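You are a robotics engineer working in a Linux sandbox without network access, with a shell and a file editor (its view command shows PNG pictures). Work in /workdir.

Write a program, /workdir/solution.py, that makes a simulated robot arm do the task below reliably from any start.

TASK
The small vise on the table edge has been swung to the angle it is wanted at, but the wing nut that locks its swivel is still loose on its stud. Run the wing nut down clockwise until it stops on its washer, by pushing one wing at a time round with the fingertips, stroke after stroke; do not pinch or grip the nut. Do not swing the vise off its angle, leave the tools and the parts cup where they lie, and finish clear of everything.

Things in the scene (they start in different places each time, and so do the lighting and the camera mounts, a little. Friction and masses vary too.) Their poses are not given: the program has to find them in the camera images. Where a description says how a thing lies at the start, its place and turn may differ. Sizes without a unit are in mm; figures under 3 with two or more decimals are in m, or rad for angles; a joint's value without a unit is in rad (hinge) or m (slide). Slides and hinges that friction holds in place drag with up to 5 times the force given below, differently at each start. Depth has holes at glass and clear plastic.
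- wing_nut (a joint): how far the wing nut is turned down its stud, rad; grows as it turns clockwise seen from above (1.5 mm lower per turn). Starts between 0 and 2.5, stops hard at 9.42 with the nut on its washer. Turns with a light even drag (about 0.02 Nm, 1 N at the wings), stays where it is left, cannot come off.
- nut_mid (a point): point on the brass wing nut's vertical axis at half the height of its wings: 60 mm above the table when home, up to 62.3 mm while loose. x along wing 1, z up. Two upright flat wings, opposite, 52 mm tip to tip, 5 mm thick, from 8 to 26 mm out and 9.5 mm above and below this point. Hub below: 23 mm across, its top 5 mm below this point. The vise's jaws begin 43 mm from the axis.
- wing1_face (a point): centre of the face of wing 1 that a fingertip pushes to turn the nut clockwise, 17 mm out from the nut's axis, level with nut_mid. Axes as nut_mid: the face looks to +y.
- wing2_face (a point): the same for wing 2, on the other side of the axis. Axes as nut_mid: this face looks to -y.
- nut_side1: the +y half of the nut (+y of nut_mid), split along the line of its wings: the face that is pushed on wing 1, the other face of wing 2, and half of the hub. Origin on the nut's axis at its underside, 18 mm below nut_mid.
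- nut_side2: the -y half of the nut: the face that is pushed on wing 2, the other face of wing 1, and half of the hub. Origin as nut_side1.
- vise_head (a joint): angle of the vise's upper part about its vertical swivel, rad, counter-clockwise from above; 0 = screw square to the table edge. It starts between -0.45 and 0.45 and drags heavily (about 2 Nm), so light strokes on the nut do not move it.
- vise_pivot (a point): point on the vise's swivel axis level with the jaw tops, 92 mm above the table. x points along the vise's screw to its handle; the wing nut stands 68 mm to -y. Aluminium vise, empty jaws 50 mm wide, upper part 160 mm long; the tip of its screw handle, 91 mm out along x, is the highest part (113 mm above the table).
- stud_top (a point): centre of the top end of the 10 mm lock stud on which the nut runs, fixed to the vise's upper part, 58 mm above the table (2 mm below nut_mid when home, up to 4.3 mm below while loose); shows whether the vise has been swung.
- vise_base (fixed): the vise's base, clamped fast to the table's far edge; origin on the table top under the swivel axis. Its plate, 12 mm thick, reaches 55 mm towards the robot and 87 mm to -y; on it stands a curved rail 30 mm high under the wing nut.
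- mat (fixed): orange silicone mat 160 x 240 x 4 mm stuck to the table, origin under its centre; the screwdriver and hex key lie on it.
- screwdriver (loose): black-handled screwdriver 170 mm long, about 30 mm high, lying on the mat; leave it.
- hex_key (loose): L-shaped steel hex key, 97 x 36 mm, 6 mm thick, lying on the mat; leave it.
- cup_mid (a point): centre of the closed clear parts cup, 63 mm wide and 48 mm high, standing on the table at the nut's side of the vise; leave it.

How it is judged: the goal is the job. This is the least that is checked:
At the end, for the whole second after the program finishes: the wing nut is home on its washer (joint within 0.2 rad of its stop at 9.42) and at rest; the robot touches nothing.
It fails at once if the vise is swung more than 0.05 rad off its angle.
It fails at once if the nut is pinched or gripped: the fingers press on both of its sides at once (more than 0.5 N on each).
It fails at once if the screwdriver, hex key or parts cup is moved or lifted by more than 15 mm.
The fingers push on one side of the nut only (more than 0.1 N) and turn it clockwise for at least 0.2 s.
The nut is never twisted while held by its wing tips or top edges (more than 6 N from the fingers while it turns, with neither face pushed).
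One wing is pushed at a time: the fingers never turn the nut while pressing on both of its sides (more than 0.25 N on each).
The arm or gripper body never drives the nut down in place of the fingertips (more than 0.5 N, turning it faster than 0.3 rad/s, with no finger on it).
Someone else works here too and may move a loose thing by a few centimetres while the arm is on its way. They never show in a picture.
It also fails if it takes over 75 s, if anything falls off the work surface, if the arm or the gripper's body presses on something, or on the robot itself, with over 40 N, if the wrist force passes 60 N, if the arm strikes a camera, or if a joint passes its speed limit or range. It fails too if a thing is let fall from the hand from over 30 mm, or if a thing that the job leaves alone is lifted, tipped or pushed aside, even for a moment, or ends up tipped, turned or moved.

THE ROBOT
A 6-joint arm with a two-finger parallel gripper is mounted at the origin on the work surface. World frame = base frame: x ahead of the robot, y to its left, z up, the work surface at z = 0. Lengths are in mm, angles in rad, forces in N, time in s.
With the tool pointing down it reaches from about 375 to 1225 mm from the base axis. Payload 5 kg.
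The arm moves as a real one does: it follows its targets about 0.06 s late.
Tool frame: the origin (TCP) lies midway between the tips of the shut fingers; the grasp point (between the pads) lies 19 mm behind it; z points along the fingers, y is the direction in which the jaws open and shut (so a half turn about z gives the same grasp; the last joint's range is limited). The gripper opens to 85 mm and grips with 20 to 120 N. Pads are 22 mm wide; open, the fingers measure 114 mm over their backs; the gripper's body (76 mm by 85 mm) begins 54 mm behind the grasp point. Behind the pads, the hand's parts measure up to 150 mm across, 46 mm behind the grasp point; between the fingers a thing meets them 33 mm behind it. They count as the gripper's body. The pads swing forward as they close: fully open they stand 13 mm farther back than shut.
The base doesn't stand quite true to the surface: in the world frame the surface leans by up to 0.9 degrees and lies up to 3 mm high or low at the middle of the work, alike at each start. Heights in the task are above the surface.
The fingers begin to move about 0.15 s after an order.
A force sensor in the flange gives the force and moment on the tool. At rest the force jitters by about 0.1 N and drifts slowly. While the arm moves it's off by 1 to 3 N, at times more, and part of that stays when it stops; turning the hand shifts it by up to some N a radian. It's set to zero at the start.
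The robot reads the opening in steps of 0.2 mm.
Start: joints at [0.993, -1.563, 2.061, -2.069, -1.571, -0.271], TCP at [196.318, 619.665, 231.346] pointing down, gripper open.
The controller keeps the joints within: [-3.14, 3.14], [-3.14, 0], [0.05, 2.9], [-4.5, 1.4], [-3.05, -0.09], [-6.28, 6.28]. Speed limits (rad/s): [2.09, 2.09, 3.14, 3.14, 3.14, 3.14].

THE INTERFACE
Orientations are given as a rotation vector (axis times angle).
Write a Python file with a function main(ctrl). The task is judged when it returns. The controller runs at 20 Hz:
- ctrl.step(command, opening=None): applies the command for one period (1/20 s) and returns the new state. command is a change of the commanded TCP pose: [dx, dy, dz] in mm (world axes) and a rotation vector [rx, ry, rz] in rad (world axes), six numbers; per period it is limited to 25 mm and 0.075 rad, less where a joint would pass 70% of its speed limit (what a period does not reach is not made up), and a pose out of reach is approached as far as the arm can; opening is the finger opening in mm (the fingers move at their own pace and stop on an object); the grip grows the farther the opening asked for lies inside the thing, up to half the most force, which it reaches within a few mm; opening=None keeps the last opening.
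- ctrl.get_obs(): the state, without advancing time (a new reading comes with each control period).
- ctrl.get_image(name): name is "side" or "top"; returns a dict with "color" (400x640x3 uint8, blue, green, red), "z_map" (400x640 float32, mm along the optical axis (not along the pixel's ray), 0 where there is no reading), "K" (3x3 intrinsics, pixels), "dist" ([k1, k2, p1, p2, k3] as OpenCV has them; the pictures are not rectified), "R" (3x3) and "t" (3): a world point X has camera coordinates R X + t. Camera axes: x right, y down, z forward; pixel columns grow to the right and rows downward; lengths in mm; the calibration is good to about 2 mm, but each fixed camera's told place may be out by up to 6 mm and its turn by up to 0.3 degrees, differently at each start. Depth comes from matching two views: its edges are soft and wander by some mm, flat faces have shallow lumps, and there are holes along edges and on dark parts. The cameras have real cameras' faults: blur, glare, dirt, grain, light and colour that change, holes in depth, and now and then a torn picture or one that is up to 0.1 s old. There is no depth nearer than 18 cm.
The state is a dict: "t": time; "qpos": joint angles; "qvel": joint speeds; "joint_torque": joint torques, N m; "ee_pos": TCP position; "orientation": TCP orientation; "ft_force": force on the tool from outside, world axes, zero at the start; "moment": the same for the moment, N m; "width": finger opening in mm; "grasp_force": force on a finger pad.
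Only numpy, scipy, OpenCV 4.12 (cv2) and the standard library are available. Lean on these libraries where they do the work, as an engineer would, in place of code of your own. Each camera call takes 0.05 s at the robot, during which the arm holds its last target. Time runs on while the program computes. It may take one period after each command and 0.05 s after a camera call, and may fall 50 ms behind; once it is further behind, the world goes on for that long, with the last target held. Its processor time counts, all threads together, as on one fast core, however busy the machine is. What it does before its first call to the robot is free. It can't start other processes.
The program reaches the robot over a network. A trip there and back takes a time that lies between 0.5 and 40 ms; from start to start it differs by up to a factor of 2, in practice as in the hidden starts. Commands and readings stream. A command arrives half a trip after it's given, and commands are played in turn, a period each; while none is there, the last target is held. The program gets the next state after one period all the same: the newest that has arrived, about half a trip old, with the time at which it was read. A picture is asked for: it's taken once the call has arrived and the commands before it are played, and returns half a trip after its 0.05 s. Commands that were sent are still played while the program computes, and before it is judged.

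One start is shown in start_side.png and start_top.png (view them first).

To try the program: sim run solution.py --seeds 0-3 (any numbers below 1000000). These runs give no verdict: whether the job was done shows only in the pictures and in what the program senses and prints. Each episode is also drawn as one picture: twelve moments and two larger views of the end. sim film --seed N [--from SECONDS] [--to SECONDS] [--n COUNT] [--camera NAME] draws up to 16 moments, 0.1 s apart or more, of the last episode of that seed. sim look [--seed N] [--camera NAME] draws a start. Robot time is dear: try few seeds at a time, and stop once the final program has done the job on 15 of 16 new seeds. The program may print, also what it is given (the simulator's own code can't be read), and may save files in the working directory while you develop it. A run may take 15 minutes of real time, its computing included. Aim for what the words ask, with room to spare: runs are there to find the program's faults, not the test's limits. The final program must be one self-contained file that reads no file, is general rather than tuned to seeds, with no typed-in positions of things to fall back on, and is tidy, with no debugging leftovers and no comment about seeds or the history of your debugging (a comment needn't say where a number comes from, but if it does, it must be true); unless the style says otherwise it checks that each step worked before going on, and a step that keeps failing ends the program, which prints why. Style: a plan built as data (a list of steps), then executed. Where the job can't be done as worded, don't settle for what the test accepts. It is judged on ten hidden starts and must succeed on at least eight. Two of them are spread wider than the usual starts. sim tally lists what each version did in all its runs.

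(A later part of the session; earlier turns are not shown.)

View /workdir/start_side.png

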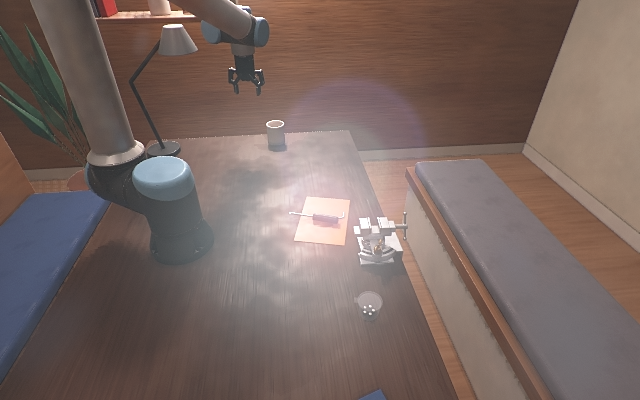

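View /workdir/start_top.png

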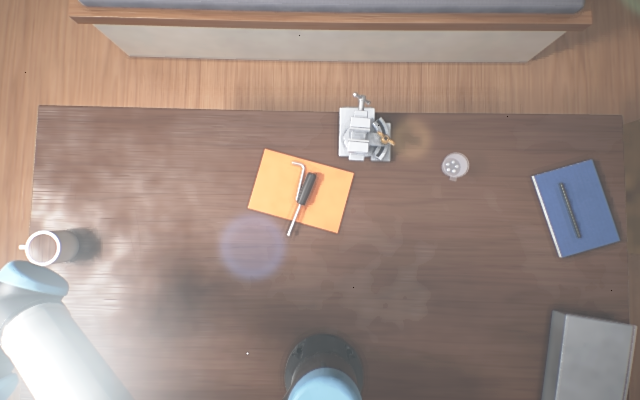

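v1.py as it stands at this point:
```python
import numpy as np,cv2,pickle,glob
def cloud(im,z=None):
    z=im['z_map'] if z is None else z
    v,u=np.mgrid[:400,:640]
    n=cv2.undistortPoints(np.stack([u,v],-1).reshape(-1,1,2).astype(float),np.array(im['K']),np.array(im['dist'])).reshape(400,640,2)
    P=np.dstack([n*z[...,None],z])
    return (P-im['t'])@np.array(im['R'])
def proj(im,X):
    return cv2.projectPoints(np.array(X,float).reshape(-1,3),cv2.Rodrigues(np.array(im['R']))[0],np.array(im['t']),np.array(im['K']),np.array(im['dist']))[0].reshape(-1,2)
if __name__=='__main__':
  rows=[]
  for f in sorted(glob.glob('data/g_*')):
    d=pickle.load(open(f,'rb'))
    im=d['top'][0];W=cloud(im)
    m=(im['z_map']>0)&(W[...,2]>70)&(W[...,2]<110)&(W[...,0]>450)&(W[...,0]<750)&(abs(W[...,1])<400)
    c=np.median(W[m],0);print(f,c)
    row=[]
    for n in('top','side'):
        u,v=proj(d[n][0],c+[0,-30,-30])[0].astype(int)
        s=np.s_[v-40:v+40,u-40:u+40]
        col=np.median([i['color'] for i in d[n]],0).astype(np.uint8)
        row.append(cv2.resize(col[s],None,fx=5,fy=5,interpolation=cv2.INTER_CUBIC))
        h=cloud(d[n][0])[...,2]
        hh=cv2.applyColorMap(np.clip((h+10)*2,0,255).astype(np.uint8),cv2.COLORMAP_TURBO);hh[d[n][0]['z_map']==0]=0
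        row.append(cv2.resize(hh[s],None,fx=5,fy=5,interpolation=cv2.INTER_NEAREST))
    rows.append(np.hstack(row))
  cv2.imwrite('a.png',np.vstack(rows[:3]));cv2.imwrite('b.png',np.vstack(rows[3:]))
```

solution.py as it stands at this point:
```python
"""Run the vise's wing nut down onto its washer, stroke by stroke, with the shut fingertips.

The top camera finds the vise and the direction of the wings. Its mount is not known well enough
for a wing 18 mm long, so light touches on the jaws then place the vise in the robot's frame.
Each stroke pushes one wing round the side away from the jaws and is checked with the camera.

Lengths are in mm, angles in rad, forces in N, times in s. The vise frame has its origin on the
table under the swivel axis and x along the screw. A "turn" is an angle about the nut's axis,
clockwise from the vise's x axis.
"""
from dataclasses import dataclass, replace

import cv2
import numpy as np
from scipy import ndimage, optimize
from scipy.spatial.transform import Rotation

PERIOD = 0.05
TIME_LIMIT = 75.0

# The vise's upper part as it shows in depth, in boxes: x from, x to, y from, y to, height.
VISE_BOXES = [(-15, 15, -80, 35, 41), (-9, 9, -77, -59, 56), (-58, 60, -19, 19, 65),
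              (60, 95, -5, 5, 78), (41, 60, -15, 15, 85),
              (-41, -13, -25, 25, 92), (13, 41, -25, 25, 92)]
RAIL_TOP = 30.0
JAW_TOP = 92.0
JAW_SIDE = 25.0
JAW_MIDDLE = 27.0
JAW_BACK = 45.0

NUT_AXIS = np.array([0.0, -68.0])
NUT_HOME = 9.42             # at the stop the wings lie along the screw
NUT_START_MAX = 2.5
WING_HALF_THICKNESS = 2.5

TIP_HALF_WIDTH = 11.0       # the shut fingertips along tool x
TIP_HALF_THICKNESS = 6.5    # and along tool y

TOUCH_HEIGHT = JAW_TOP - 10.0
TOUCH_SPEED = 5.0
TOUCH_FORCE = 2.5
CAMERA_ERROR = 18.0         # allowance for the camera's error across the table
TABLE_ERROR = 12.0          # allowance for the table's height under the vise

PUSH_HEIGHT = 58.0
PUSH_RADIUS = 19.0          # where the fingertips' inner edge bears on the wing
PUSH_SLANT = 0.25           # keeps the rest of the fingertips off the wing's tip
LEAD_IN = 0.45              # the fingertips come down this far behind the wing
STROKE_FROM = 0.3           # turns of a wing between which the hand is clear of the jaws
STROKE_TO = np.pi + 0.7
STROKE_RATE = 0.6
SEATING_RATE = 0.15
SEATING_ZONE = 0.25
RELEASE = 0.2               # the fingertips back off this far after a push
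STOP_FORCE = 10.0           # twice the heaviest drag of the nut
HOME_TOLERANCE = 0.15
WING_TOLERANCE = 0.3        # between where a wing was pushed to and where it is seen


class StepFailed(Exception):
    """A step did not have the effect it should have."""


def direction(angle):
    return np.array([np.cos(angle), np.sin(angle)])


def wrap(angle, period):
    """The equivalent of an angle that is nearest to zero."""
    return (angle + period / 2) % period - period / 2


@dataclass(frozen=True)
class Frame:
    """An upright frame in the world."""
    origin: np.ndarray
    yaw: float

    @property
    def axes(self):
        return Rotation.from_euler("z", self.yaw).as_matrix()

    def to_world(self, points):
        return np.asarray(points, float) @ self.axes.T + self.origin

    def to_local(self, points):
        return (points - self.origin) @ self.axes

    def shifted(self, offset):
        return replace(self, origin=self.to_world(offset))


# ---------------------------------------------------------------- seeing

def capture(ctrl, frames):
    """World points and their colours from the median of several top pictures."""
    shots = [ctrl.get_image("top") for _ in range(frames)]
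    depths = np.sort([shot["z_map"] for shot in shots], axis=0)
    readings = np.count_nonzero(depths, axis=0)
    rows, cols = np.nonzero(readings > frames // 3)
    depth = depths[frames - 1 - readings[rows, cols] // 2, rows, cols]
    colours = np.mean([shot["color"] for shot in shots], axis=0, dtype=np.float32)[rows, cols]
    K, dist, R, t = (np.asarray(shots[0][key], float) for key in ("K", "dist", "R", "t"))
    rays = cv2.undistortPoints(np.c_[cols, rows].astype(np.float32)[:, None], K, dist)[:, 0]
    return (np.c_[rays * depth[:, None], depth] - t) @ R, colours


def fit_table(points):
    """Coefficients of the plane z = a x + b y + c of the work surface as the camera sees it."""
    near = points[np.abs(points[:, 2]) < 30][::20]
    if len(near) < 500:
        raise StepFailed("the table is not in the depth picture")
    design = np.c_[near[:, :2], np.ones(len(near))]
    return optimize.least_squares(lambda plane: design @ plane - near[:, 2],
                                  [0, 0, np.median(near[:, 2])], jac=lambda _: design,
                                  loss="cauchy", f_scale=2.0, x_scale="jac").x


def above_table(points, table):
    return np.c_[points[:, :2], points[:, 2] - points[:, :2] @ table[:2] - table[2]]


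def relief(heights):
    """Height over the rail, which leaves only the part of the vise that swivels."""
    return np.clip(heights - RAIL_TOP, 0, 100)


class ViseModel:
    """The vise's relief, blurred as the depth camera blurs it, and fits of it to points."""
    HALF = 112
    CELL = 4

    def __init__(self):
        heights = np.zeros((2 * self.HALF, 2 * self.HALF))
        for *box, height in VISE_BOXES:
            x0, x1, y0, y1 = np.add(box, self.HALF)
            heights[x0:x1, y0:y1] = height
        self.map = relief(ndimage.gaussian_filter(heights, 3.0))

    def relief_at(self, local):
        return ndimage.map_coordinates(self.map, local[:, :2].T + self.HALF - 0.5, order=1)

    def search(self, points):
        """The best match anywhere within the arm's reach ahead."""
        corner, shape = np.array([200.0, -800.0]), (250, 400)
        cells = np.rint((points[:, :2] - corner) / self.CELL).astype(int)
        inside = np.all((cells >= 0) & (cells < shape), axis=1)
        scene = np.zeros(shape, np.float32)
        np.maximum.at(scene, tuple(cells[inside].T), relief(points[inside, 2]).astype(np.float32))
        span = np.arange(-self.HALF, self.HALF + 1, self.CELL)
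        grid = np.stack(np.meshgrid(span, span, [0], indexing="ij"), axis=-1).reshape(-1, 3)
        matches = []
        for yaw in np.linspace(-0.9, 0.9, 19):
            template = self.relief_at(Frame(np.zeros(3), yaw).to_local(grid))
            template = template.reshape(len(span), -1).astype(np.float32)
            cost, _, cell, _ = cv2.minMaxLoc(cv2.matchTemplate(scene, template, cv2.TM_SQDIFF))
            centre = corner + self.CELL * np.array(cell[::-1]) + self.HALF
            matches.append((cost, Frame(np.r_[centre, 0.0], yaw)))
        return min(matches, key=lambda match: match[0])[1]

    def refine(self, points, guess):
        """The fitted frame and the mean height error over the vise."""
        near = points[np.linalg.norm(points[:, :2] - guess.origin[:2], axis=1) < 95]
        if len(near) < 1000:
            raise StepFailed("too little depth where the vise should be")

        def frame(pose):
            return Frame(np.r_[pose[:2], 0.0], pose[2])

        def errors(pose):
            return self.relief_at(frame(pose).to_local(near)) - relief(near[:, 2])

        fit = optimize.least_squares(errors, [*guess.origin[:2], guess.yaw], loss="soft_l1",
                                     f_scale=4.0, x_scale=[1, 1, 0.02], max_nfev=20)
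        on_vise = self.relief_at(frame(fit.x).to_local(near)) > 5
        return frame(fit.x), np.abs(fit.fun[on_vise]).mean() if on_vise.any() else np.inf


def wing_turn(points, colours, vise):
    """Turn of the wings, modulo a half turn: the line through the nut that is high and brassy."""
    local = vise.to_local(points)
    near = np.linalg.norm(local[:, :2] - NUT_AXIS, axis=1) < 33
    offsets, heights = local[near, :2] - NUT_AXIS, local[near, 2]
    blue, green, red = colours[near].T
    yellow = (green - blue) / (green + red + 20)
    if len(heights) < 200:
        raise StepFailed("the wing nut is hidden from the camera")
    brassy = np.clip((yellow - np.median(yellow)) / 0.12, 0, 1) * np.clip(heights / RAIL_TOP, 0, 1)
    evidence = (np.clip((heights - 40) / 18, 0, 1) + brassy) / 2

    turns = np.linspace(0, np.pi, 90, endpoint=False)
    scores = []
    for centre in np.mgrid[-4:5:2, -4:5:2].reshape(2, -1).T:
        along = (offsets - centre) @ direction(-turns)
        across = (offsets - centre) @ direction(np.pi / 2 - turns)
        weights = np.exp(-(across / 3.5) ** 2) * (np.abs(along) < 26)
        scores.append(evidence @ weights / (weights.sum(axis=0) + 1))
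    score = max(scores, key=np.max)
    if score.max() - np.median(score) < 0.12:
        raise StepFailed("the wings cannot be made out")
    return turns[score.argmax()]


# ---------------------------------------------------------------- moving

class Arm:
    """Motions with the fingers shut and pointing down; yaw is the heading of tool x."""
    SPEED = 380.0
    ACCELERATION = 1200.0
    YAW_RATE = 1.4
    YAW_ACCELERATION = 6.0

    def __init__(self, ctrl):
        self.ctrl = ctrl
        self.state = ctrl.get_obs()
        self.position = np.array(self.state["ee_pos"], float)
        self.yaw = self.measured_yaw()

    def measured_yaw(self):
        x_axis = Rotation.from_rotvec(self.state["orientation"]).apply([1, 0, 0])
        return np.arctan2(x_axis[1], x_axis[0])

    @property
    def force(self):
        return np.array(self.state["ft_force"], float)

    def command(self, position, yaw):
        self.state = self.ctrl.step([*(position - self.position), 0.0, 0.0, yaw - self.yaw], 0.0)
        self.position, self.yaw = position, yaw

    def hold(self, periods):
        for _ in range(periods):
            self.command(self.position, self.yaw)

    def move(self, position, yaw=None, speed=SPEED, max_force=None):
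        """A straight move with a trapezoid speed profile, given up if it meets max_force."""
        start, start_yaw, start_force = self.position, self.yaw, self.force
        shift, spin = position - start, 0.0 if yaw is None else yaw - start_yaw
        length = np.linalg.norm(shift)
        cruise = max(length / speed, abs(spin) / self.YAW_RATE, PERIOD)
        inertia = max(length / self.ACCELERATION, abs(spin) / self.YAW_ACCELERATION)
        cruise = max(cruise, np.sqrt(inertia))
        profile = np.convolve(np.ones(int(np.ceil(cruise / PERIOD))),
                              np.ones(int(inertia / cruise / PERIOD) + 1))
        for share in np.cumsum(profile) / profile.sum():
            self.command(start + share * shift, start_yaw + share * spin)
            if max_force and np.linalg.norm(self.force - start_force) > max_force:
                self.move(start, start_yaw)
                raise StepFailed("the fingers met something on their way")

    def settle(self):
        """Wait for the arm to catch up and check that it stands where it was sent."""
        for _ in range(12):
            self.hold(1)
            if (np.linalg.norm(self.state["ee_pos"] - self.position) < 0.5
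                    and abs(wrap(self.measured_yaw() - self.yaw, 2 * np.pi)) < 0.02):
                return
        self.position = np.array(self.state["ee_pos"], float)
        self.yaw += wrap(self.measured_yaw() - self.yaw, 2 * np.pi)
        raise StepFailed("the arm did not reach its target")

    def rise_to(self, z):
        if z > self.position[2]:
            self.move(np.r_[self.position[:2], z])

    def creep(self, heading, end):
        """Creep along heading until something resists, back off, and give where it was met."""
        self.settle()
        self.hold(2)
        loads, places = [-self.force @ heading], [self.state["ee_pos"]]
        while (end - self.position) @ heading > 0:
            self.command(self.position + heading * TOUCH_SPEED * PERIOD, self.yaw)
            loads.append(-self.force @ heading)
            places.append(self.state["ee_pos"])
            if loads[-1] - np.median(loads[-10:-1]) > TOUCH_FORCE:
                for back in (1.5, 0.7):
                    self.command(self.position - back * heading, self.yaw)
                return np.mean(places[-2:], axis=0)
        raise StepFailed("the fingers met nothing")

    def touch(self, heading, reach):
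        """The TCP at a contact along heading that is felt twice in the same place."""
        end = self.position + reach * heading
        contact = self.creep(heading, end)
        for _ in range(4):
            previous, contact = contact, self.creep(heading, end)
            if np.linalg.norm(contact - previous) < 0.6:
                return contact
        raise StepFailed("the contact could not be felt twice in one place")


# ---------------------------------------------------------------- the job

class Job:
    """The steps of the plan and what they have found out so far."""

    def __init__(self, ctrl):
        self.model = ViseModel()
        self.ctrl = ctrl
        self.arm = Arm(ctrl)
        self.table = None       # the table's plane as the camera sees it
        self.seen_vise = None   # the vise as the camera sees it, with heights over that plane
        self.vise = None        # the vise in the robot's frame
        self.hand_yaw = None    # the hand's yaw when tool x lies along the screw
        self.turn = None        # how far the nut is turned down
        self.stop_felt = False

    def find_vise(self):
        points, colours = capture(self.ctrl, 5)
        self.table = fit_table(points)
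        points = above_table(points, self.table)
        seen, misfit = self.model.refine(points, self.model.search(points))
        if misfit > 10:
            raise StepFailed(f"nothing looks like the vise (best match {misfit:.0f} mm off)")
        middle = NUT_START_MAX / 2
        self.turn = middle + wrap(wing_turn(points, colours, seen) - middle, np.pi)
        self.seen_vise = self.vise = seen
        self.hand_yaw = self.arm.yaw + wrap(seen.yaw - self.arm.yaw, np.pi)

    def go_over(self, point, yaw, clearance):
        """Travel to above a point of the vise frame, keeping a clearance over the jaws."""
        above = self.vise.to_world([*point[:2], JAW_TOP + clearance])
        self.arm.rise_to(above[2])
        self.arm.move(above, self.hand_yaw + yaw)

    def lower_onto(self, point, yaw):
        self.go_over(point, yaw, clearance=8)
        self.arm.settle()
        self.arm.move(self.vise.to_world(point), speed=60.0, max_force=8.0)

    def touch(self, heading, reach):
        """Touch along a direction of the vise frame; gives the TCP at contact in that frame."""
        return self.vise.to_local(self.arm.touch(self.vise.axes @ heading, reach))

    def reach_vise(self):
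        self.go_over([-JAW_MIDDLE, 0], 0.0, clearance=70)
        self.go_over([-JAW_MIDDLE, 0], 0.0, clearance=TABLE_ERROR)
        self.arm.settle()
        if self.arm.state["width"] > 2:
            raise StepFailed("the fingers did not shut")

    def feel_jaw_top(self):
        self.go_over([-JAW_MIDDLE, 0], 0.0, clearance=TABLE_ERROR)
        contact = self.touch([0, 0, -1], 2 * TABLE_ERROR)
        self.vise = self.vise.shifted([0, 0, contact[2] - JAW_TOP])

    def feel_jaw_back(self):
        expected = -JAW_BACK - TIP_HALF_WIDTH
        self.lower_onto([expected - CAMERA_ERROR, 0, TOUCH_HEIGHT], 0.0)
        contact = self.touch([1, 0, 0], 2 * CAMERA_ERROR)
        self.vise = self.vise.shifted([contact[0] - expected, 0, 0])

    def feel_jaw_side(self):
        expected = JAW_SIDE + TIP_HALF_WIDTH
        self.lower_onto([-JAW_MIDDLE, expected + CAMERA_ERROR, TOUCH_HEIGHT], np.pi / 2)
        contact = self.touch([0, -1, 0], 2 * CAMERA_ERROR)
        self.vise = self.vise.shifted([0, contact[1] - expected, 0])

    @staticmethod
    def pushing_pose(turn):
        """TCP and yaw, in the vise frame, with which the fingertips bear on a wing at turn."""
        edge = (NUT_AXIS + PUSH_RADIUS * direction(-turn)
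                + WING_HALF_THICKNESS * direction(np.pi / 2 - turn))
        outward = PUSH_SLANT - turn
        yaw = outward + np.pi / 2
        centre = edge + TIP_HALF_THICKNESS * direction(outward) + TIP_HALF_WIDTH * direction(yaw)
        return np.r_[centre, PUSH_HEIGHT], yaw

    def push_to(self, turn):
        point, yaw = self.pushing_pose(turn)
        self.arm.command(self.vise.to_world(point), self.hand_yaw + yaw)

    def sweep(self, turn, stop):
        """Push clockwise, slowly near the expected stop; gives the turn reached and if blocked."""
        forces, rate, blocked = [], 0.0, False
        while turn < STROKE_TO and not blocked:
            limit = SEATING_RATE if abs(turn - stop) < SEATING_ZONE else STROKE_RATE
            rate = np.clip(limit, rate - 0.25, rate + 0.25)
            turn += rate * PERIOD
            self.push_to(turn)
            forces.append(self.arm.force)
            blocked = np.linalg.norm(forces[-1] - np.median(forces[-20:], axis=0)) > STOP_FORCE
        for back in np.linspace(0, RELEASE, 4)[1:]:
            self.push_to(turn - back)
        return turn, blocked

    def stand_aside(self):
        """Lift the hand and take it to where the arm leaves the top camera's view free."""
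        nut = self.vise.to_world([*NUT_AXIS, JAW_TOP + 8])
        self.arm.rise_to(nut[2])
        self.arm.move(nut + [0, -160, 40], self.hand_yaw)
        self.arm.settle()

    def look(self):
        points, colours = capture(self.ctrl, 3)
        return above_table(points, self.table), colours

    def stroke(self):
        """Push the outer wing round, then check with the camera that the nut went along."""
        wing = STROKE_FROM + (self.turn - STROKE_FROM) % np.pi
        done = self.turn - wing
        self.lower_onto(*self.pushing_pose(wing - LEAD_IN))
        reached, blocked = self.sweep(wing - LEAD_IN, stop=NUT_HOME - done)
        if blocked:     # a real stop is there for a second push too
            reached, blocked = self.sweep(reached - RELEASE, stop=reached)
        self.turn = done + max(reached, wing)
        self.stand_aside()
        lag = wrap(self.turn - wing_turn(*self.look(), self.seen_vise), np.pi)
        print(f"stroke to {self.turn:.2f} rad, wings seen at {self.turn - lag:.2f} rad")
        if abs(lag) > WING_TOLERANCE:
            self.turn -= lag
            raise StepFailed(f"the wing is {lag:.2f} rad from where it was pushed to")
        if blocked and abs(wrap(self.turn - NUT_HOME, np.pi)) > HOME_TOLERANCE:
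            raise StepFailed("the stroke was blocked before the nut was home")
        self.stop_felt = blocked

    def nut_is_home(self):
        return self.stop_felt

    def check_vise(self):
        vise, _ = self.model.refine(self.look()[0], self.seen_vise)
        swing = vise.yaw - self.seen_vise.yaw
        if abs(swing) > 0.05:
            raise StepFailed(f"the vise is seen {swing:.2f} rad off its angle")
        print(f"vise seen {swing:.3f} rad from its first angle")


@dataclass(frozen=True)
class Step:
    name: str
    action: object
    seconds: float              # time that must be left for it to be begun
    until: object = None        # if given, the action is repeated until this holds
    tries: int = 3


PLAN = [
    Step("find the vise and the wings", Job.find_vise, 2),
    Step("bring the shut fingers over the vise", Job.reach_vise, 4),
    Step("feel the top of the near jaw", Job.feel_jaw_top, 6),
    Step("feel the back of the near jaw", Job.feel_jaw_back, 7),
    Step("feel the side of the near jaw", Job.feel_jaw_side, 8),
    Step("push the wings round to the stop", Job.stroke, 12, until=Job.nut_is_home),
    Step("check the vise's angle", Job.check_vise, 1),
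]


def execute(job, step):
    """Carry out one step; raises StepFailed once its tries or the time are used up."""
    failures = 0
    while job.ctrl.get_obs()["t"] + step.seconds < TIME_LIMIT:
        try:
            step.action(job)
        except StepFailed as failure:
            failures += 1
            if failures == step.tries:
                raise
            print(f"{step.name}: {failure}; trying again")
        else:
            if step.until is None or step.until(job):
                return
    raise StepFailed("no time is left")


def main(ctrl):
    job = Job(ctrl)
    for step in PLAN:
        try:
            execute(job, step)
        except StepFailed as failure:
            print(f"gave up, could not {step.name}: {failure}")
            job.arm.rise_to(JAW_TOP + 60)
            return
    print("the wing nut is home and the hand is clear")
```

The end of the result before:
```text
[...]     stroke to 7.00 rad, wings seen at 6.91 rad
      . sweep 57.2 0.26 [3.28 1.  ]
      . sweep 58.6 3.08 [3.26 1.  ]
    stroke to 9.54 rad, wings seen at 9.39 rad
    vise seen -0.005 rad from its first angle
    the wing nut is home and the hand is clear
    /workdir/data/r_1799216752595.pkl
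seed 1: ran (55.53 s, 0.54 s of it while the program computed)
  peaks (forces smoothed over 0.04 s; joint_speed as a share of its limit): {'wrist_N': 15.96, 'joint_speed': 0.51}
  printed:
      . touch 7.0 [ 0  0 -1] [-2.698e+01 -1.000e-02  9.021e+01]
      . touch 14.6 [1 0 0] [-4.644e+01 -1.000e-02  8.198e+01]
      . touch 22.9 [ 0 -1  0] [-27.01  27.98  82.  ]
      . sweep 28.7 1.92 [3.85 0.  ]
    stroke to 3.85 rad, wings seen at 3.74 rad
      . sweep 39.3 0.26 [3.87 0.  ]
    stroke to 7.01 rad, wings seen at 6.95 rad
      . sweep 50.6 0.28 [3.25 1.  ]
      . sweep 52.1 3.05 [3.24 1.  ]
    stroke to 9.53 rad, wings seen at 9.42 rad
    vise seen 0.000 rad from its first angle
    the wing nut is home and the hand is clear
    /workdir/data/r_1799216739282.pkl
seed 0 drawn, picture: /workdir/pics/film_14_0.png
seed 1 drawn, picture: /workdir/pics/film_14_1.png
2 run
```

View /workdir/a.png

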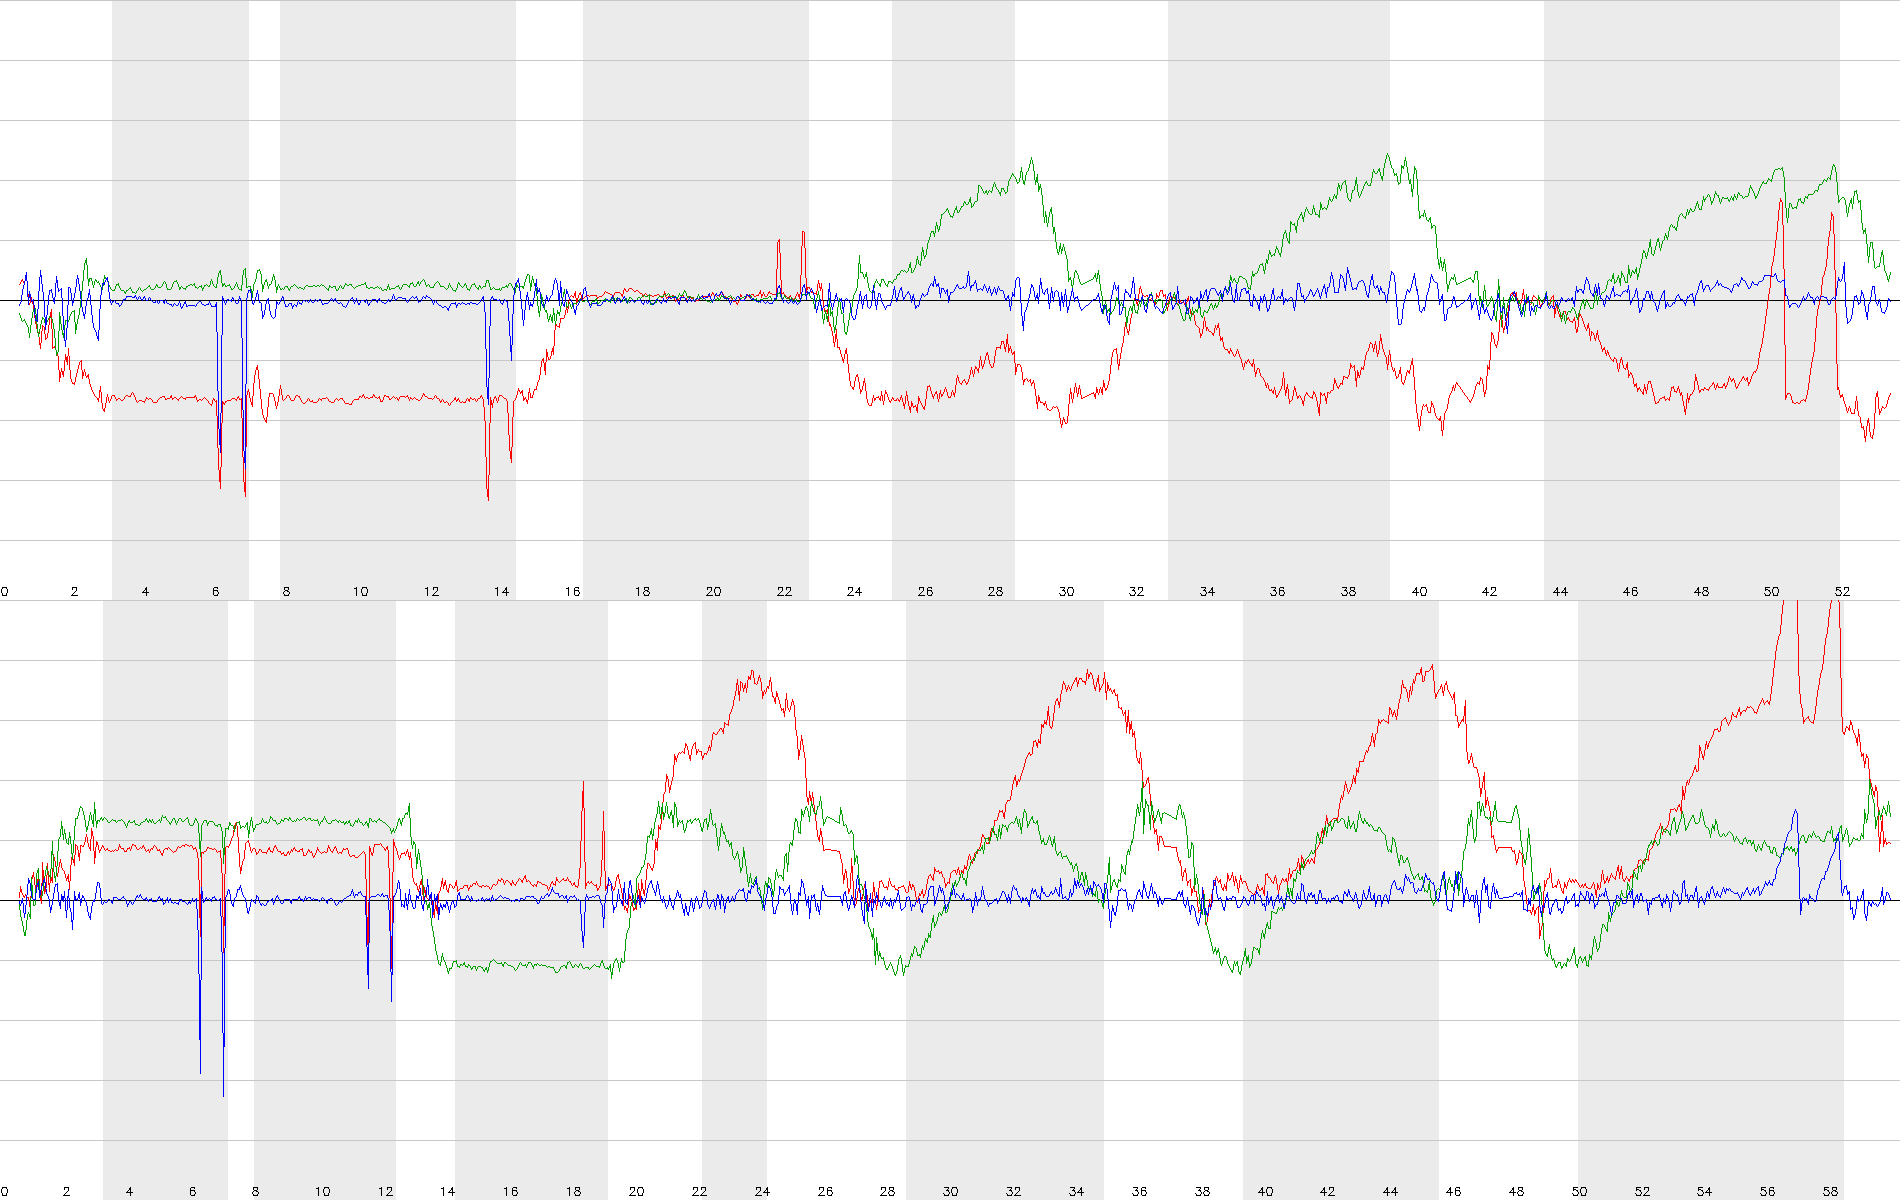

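```bash
cd /workdir; cat > an.py <<'E'
import pickle,glob,numpy as np,solution as S
np.set_printoptions(precision=2,suppress=True)
L,I,E=pickle.load(open('old/r_1799215970601.pkl','rb'))
for e in [e for e in E if e[0]=='touch'][7:9]:
  print('hub')
  for l in L:
    if -.25<l[2]['t']-e[1]<.01:print(round(l[2]['t'],2),l[2]['ee_pos'],l[2]['ft_force'],l[2]['width'])
for f in sorted(glob.glob('data/r_*')):
  L,I,E=pickle.load(open(f,'rb'));e=[e for e in E if e[0]=='sweep'][-2];V=S.Frame(e[4],e[5]);print(f)
  for l in L:
    s=l[2]
    if -1.3<s['t']-e[1]<.7:print(round(s['t'],2),V.to_local(s['ee_pos'])-[0,-68,0],s['ft_force']@V.axes,s['moment']@V.axes,s['width'],round(s['grasp_force'],1))
print(S.Job.pushing_pose(np.pi)[0]+[0,68,0])
E
python3 an.py
```

```text
hub
24.29 [614.57 -90.46  48.15] [-2.37 -1.16  0.15] 0.0
24.34 [614.16 -90.42  48.15] [-2.22 -1.63  0.1 ] 0.0
24.39 [613.87 -90.39  48.2 ] [ 1.41 -1.65 -1.02] 0.0
24.44 [613.81 -90.4   48.29] [ 2.27 -1.7  -2.59] 0.0
24.49 [614.7  -90.38  48.19] [-2.61 -1.62  0.29] 0.0
hub
27.99 [569.46 -86.49  48.14] [-2.43 -1.   -0.04] 0.0
28.04 [569.82 -86.51  48.13] [-5.02 -1.39  0.64] 0.0
28.09 [570.01 -86.53  48.03] [-9.07 -1.04  3.64] 0.0
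28.14 [570.08 -86.57  47.97] [-10.78  -1.07   6.27] 0.0
28.19 [569.23 -86.55  48.08] [-1.9  -1.37  0.1 ] 0.0
data/r_1799216739282.pkl
49.33 [-21.54 -16.51  57.89] [-10.43   3.61  -1.44] [-0.39  0.17 -0.16] -0.0 0.7
49.38 [-21.66 -16.36  57.89] [-10.37   3.63  -1.88] [-0.39  0.16 -0.16] -0.0 0.7
49.42 [-21.79 -16.19  57.88] [-9.97  3.48 -1.63] [-0.38  0.15 -0.16] -0.0 0.7
49.48 [-21.89 -16.03  57.89] [-10.23   3.83  -1.57] [-0.4   0.15 -0.17] -0.0 0.7
49.52 [-22.02 -15.86  57.89] [-10.15   3.61  -1.19] [-0.38  0.14 -0.17] -0.0 0.7
49.58 [-22.13 -15.7   57.9 ] [-10.41   4.38  -0.97] [-0.39  0.17 -0.17] -0.0 0.7
49.62 [-22.24 -15.55  57.89] [-11.01   3.78  -1.04] [-0.37  0.16 -0.17] -0.0 0.7
49.67 [-22.36 -15.37  57.89] [-10.51   3.53  -1.54] [-0.39  0.16 -0.18] -0.0 0.7
49.73 [-22.49 -15.19  57.89] [-10.11   3.45  -1.28] [-0.37  0.14 -0.17] -0.0 0.7
49.77 [-22.6  -15.03  57.89] [-9.72  3.68 -1.27] [-0.38  0.14 -0.16] -0.0 0.7
49.83 [-22.72 -14.87  57.88] [-9.85  3.33 -1.19] [-0.58  0.1  -0.17] -0.0 1.0
49.88 [-22.79 -14.75  57.9 ] [-10.     2.16  -1.55] [-0.88  0.06 -0.18] -0.0 1.5
49.92 [-22.91 -14.63  57.89] [-10.17   1.51  -1.54] [-1.16  0.05 -0.17] -0.0 2.0
49.98 [-23.  -14.5  57.9] [-10.3    0.62  -1.69] [-1.42  0.03 -0.21] -0.0 2.5
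50.02 [-23.1  -14.39  57.9 ] [-9.99  0.1  -2.04] [-1.7   0.01 -0.2 ] -0.0 3.0
50.08 [-23.19 -14.27  57.9 ] [-9.71 -1.05 -2.08] [-2.02  0.   -0.2 ] -0.0 3.5
50.12 [-23.29 -14.14  57.9 ] [-9.84 -2.3  -2.02] [-2.32 -0.03 -0.21] -0.0 4.0
50.17 [-23.37 -14.03  57.91] [-9.51 -3.25 -2.04] [-2.6  -0.04 -0.19] -0.0 4.6
50.23 [-23.47 -13.9   57.9 ] [-9.23 -4.5  -1.98] [-2.92 -0.03 -0.2 ] -0.0 5.1
50.27 [-23.57 -13.78  57.91] [-9.77 -5.18 -1.94] [-3.22 -0.02 -0.21] -0.0 5.6
50.33 [-23.64 -13.68  57.92] [-9.87 -6.46 -2.17] [-3.54 -0.   -0.23] -0.0 6.2
50.38 [-23.74 -13.55  57.92] [-9.76 -7.73 -1.64] [-3.84 -0.02 -0.22] -0.0 6.7
50.42 [-23.82 -13.44  57.92] [-9.69 -8.78 -1.53] [-4.16 -0.   -0.23] -0.0 7.3
50.48 [-23.92 -13.32  57.92] [-9.45 -9.99 -1.47] [-4.49  0.02 -0.22] -0.0 7.9
50.52 [-23.92 -13.38  57.93] [-9.69 -9.66 -1.62] [-4.52  0.01 -0.26] -0.0 8.1
50.58 [-23.46 -14.12  57.91] [-9.69 -2.66 -1.71] [-2.5  -0.08 -0.2 ] -0.0 4.4
50.62 [-22.63 -15.16  57.91] [-9.89  5.97 -0.38] [-0.13  0.17 -0.17] -0.0 0.3
50.67 [-21.6  -16.28  57.95] [-8.59  5.42 -0.28] [-0.07 -0.04 -0.16] 0.0 0.0
50.73 [-21.16 -16.72  58.02] [-10.2    4.75   0.64] [-0.02  0.02 -0.17] 0.0 0.0
50.77 [-21.26 -16.6   57.99] [-10.14   5.     0.37] [ 0.01  0.04 -0.16] 0.0 0.0
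50.83 [-21.42 -16.4   57.99] [-9.98  5.7   0.32] [ 0.02  0.04 -0.18] 0.0 0.0
50.88 [-21.54 -16.25  58.01] [-10.04   5.78   0.33] [ 0.03  0.06 -0.17] 0.0 0.0
50.92 [-21.67 -16.08  58.  ] [-9.82  5.84  0.41] [ 0.01  0.05 -0.18] 0.0 0.0
50.98 [-21.82 -15.9   57.99] [-10.52   5.74   0.65] [ 0.    0.06 -0.18] 0.0 0.0
51.02 [-21.93 -15.74  58.  ] [-10.52   5.7    0.41] [ 0.02  0.06 -0.16] 0.0 0.0
51.08 [-22.03 -15.57  58.  ] [-10.15   5.75   0.15] [ 0.02  0.05 -0.16] 0.0 0.0
51.12 [-22.16 -15.41  58.  ] [-10.04   5.73  -0.3 ] [ 0.01  0.05 -0.17] 0.0 0.0
51.17 [-22.28 -15.25  57.99] [-10.59   5.8    0.02] [ 0.03  0.04 -0.16] 0.0 0.0
51.23 [-22.38 -15.08  58.01] [-10.15   5.22  -0.38] [-0.13  0.02 -0.16] 0.0 0.3
51.27 [-22.48 -14.96  58.01] [-10.39   4.81  -0.66] [-0.38  0.   -0.16] 0.0 0.7
data/r_1799216752595.pkl
55.99 [-21.92 -15.67  58.07] [  0.32 -16.79  -0.35] [-0.83 -0.26 -0.17] 0.0 0.5
56.04 [-22.03 -15.52  58.07] [  0.61 -17.03  -0.51] [-0.82 -0.25 -0.16] 0.0 0.5
56.09 [-22.14 -15.36  58.08] [  0.16 -17.35  -0.87] [-0.83 -0.23 -0.17] 0.0 0.5
56.14 [-22.27 -15.17  58.07] [ -0.5  -17.01  -1.13] [-0.83 -0.24 -0.17] 0.0 0.5
56.19 [-22.38 -15.    58.06] [ -0.47 -17.13  -1.52] [-0.84 -0.22 -0.17] 0.0 0.5
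56.24 [-22.49 -14.86  58.07] [ -0.18 -17.24  -1.22] [-0.85 -0.22 -0.17] 0.0 0.5
56.29 [-22.6  -14.68  58.07] [ -0.41 -16.9   -1.6 ] [-0.85 -0.22 -0.17] 0.0 0.5
56.34 [-22.71 -14.51  58.06] [  0.06 -17.32  -1.3 ] [-1.02 -0.27 -0.16] 0.0 0.8
56.39 [-22.79 -14.41  58.09] [  0.35 -18.55  -1.22] [-1.25 -0.3  -0.19] 0.0 1.2
56.44 [-22.89 -14.26  58.11] [ -0.11 -19.47  -1.74] [-1.5  -0.34 -0.18] 0.0 1.6
56.49 [-22.98 -14.15  58.12] [  0.12 -20.84  -1.81] [-1.75 -0.36 -0.18] 0.0 2.1
56.54 [-23.06 -14.05  58.16] [  0.65 -21.38  -2.5 ] [-2.   -0.39 -0.19] 0.0 2.5
56.59 [-23.14 -13.93  58.18] [  0.76 -22.17  -2.82] [-2.26 -0.4  -0.21] 0.0 2.9
56.64 [-23.24 -13.81  58.18] [  0.78 -22.54  -3.24] [-2.53 -0.43 -0.2 ] 0.0 3.4
56.69 [-23.32 -13.73  58.21] [  0.47 -23.81  -3.73] [-2.79 -0.44 -0.21] 0.0 3.8
56.74 [-23.4  -13.6   58.23] [  0.61 -25.32  -3.89] [-3.06 -0.45 -0.21] 0.0 4.3
56.79 [-23.49 -13.49  58.24] [  0.02 -25.95  -4.57] [-3.32 -0.46 -0.22] 0.0 4.8
56.84 [-23.57 -13.37  58.27] [  0.04 -27.28  -5.03] [-3.61 -0.47 -0.21] 0.0 5.2
56.89 [-23.67 -13.27  58.27] [ -0.3  -27.5   -5.32] [-3.89 -0.49 -0.23] 0.0 5.7
56.94 [-23.75 -13.15  58.3 ] [  0.02 -28.55  -5.7 ] [-4.17 -0.5  -0.23] 0.0 6.2
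56.99 [-23.83 -13.02  58.31] [ -0.44 -29.42  -5.85] [-4.47 -0.51 -0.23] 0.0 6.7
57.04 [-23.9  -12.94  58.34] [ -0.16 -29.97  -6.72] [-4.74 -0.51 -0.24] 0.0 7.2
57.09 [-23.99 -12.8   58.34] [ -0.48 -31.39  -7.25] [-5.03 -0.51 -0.26] 0.0 7.7
57.14 [-24.05 -12.71  58.37] [  0.01 -32.49  -7.45] [-5.32 -0.49 -0.26] 0.0 8.2
57.19 [-23.84 -13.23  58.33] [ -0.18 -27.8   -7.04] [-4.1  -0.53 -0.24] 0.0 6.2
57.24 [-23.15 -14.2   58.21] [ -0.61 -19.9   -4.  ] [-1.71 -0.33 -0.19] 0.0 2.0
57.29 [-22.29 -15.27  58.08] [ -0.58 -17.22   1.21] [-0.55  0.04 -0.14] 0.0 0.0
57.34 [-21.75 -16.01  58.07] [ -0.44 -16.75  -0.01] [-0.62 -0.04 -0.15] 0.0 0.0
57.39 [-21.73 -15.99  58.04] [ -0.77 -15.65  -0.16] [-0.55  0.03 -0.15] 0.0 0.0
57.44 [-21.9  -15.75  58.  ] [ -0.3  -15.77   0.05] [-0.54  0.03 -0.15] 0.0 0.0
57.49 [-22.02 -15.52  58.  ] [ -0.36 -15.83  -0.12] [-0.55  0.04 -0.16] 0.0 0.0
57.54 [-22.14 -15.38  58.01] [ -0.86 -16.18   0.34] [-0.54  0.02 -0.16] 0.0 0.0
57.59 [-22.28 -15.19  57.99] [ -1.22 -15.89  -0.46] [-0.55  0.06 -0.16] 0.0 0.0
57.64 [-22.39 -15.04  58.  ] [ -1.2  -15.61  -0.16] [-0.55  0.04 -0.15] 0.0 0.0
57.69 [-22.51 -14.87  58.  ] [ -1.85 -15.68  -0.06] [-0.55  0.05 -0.15] 0.0 0.0
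57.74 [-22.63 -14.7   58.  ] [ -1.58 -16.13   0.12] [-0.66  0.01 -0.15] 0.0 0.2
57.79 [-22.7  -14.57  58.03] [ -1.18 -17.23   0.06] [-0.89  0.01 -0.15] 0.0 0.6
57.84 [-22.79 -14.46  58.06] [ -1.16 -18.03  -0.75] [-1.13 -0.02 -0.15] 0.0 1.0
57.89 [-22.89 -14.33  58.07] [ -1.06 -18.86  -1.06] [-1.36 -0.03 -0.17] -0.0 1.4
57.94 [-22.98 -14.23  58.09] [ -0.77 -19.39  -1.57] [-1.59 -0.04 -0.16] -0.0 1.8
[-22.58 -14.77  58.  ]
```

```bash
cd /workdir; { sed -n '1,8p' ed.py; cat <<'E'
between("STROKE_RATE =","HOME_TOLERANCE",'''STROKE_RATE = 0.75
SEATING_RATE = 0.18         # used within SEATING_ZONE of the turn at which the stop can come
SEATING_ZONE = 0.16
RELEASE = 0.2               # the fingertips back off this far after a push
WING_LAG = 0.06             # a pushed wing ends this far behind the last target
STOP_FORCE = 8.0            # on the pad; the nut's heaviest drag is about 5 N
COLLISION_FORCE = 14.0      # at the wrist, whose reading shifts as the hand turns
''')
r('''    def command(self''','''    @property
    def pad_load(self):
        """Force on the one pad that pushes; the gripper reports the mean of its two pads."""
        return 2 * self.state["grasp_force"]

    def command(self''')
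between("    def sweep(","        for back in np.linspace",'''    def sweep(self, turn):
        """Push clockwise from turn, then back off; gives the turn reached and whether blocked."""
        forces, rate, blocked = [], 0.0, False
        while turn < STROKE_TO and not blocked:
            seating = abs(wrap(turn - NUT_HOME, np.pi)) < SEATING_ZONE and turn > STROKE_FROM
            rate = np.clip(SEATING_RATE if seating else STROKE_RATE, rate - 0.25, rate + 0.25)
            turn += rate * PERIOD
            self.push_to(turn)
            forces.append(self.arm.force)
            jolt = np.linalg.norm(forces[-1] - np.median(forces[-16:], axis=0))
            blocked = self.arm.pad_load > STOP_FORCE or jolt > COLLISION_FORCE
''')
r("            self.push_to(turn - back)\n","            self.push_to(turn - back)\n        self.arm.hold(2)\n")
r(", stop=NUT_HOME - done","");r(", stop=reached","")
r("        done = self.turn - wing\n","")
r("self.turn = done + max(reached, wing)","self.turn += max(reached - WING_LAG - wing, 0.0)")
r("Job.stroke, 12","Job.stroke, 13")
open('solution.py','w').write(s)
E
} > ed2.py; python3 ed2.py && mv data/r_* old && cat solution.py logger.py > dev.py && sim run dev.py --seeds 4-7
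cat > rev.py <<'E'
import pickle,glob,numpy as np,cv2,solution as S
from v1 import proj
rows=[]
for f in sorted(glob.glob('data/r_*')):
  L,I,E=pickle.load(open(f,'rb'));V=S.Frame(E[-1][4],E[-1][5])
  u,v=proj(I[0][2],V.to_world([0,-40,60]))[0].astype(int)
  idx=[0]+list(range(5,len(I)-3,3))
  row=[cv2.resize(I[i][2]['color'][v-30:v+30,u-30:u+30],None,fx=4,fy=4,interpolation=cv2.INTER_CUBIC) for i in idx][:5]
  row+=[row[0]*0]*(5-len(row))
  im=np.full((240,700,3),255,np.uint8);t=np.array([l[2]['t'] for l in L]);g=np.array([l[2]['grasp_force']*2 for l in L])
  for x,l in zip(t,L):
    if l[0]=='sweep':im[:,int(x*10)]=230
  im[230::-50]=180
  cv2.polylines(im,[np.c_[t*10,230-g*10].astype(np.int32)],0,(0,0,255))
  rows.append(np.hstack(row+[im]))
cv2.imwrite('a.png',np.vstack(rows))
E
python3 rev.py
```

View /workdir/a.png

```text
seed 4: ran (53.49 s, 0.57 s of it while the program computed)
  peaks (forces smoothed over 0.04 s; joint_speed as a share of its limit): {'wrist_N': 15.46, 'joint_speed': 0.49}
  printed:
      . touch 7.0 [ 0  0 -1] [-2.696e+01 -2.000e-02  9.076e+01]
      . touch 13.8 [1 0 0] [-5.046e+01  1.000e-02  8.200e+01]
      . touch 20.4 [ 0 -1  0] [-27.    36.54  82.  ]
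      . sweep 28.1 0.46 [3.88 0.  ]
    stroke to 3.82 rad, wings seen at 3.80 rad
      . sweep 38.9 0.23 [3.84 0.  ]
    stroke to 6.92 rad, wings seen at 6.95 rad
      . sweep 48.6 0.19 [3.22 1.  ]
      . sweep 50.0 3.02 [3.22 1.  ]
    stroke to 9.44 rad, wings seen at 9.46 rad
    vise seen -0.003 rad from its first angle
    the wing nut is home and the hand is clear
    /workdir/data/r_1799217019887.pkl
seed 5: ran (53.34 s, 0.57 s of it while the program computed)
  peaks (forces smoothed over 0.04 s; joint_speed as a share of its limit): {'wrist_N': 20.78, 'joint_speed': 0.51}
  printed:
      . touch 7.1 [ 0  0 -1] [-26.97  -0.    90.05]
      . touch 13.3 [1 0 0] [-5.378e+01 -1.000e-02  8.198e+01]
      . touch 20.0 [ 0 -1  0] [-27.02  36.03  81.99]
      . sweep 27.8 0.42 [3.84 0.  ]
    stroke to 3.78 rad, wings seen at 3.70 rad
      . sweep 38.7 0.19 [3.85 0.  ]
    stroke to 6.93 rad, wings seen at 6.88 rad
      . sweep 48.4 0.19 [3.21 1.  ]
      . sweep 49.7 3.01 [3.21 1.  ]
    stroke to 9.44 rad, wings seen at 9.39 rad
    vise seen 0.001 rad from its first angle
    the wing nut is home and the hand is clear
    /workdir/data/r_1799217020161.pkl
seed 6: ran (52.31 s, 0.56 s of it while the program computed)
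  peaks (forces smoothed over 0.04 s; joint_speed as a share of its limit): {'wrist_N': 14.01, 'joint_speed': 0.5}
  printed:
      . touch 7.0 [ 0  0 -1] [-27.     0.    90.47]
      . touch 13.2 [1 0 0] [-53.32  -0.    81.95]
      . touch 19.6 [ 0 -1  0] [-27.02  37.52  81.99]
      . sweep 26.8 0.91 [3.84 0.  ]
    stroke to 3.78 rad, wings seen at 3.74 rad
      . sweep 37.7 0.19 [3.85 0.  ]
    stroke to 6.93 rad, wings seen at 6.88 rad
      . sweep 47.4 0.19 [3.22 1.  ]
      . sweep 48.7 3.02 [3.21 1.  ]
    stroke to 9.44 rad, wings seen at 9.39 rad
    vise seen -0.005 rad from its first angle
    the wing nut is home and the hand is clear
    /workdir/data/r_1799217020327.pkl
seed 7: ran (52.83 s, 0.5 s of it while the program computed)
  peaks (forces smoothed over 0.04 s; joint_speed as a share of its limit): {'wrist_N': 17.26, 'joint_speed': 0.54}
  printed:
      . touch 7.0 [ 0  0 -1] [-2.698e+01 -1.000e-02  9.001e+01]
      . touch 13.3 [1 0 0] [-5.299e+01 -1.000e-02  8.198e+01]
      . touch 19.8 [ 0 -1  0] [-27.01  37.04  82.02]
      . sweep 27.5 0.46 [3.88 0.  ]
    stroke to 3.82 rad, wings seen at 3.84 rad
      . sweep 38.3 0.23 [3.84 0.  ]
    stroke to 6.92 rad, wings seen at 6.91 rad
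      . sweep 48.0 0.19 [3.21 1.  ]
      . sweep 49.4 3.01 [3.21 1.  ]
    stroke to 9.43 rad, wings seen at 9.46 rad
    vise seen 0.002 rad from its first angle
    the wing nut is home and the hand is clear
    /workdir/data/r_1799217021122.pkl
seed 4 drawn, picture: /workdir/pics/film_18_4.png
seed 5 drawn, picture: /workdir/pics/film_18_5.png
seed 6 drawn, picture: /workdir/pics/film_18_6.png
seed 7 drawn, picture: /workdir/pics/film_18_7.png
4 run
```

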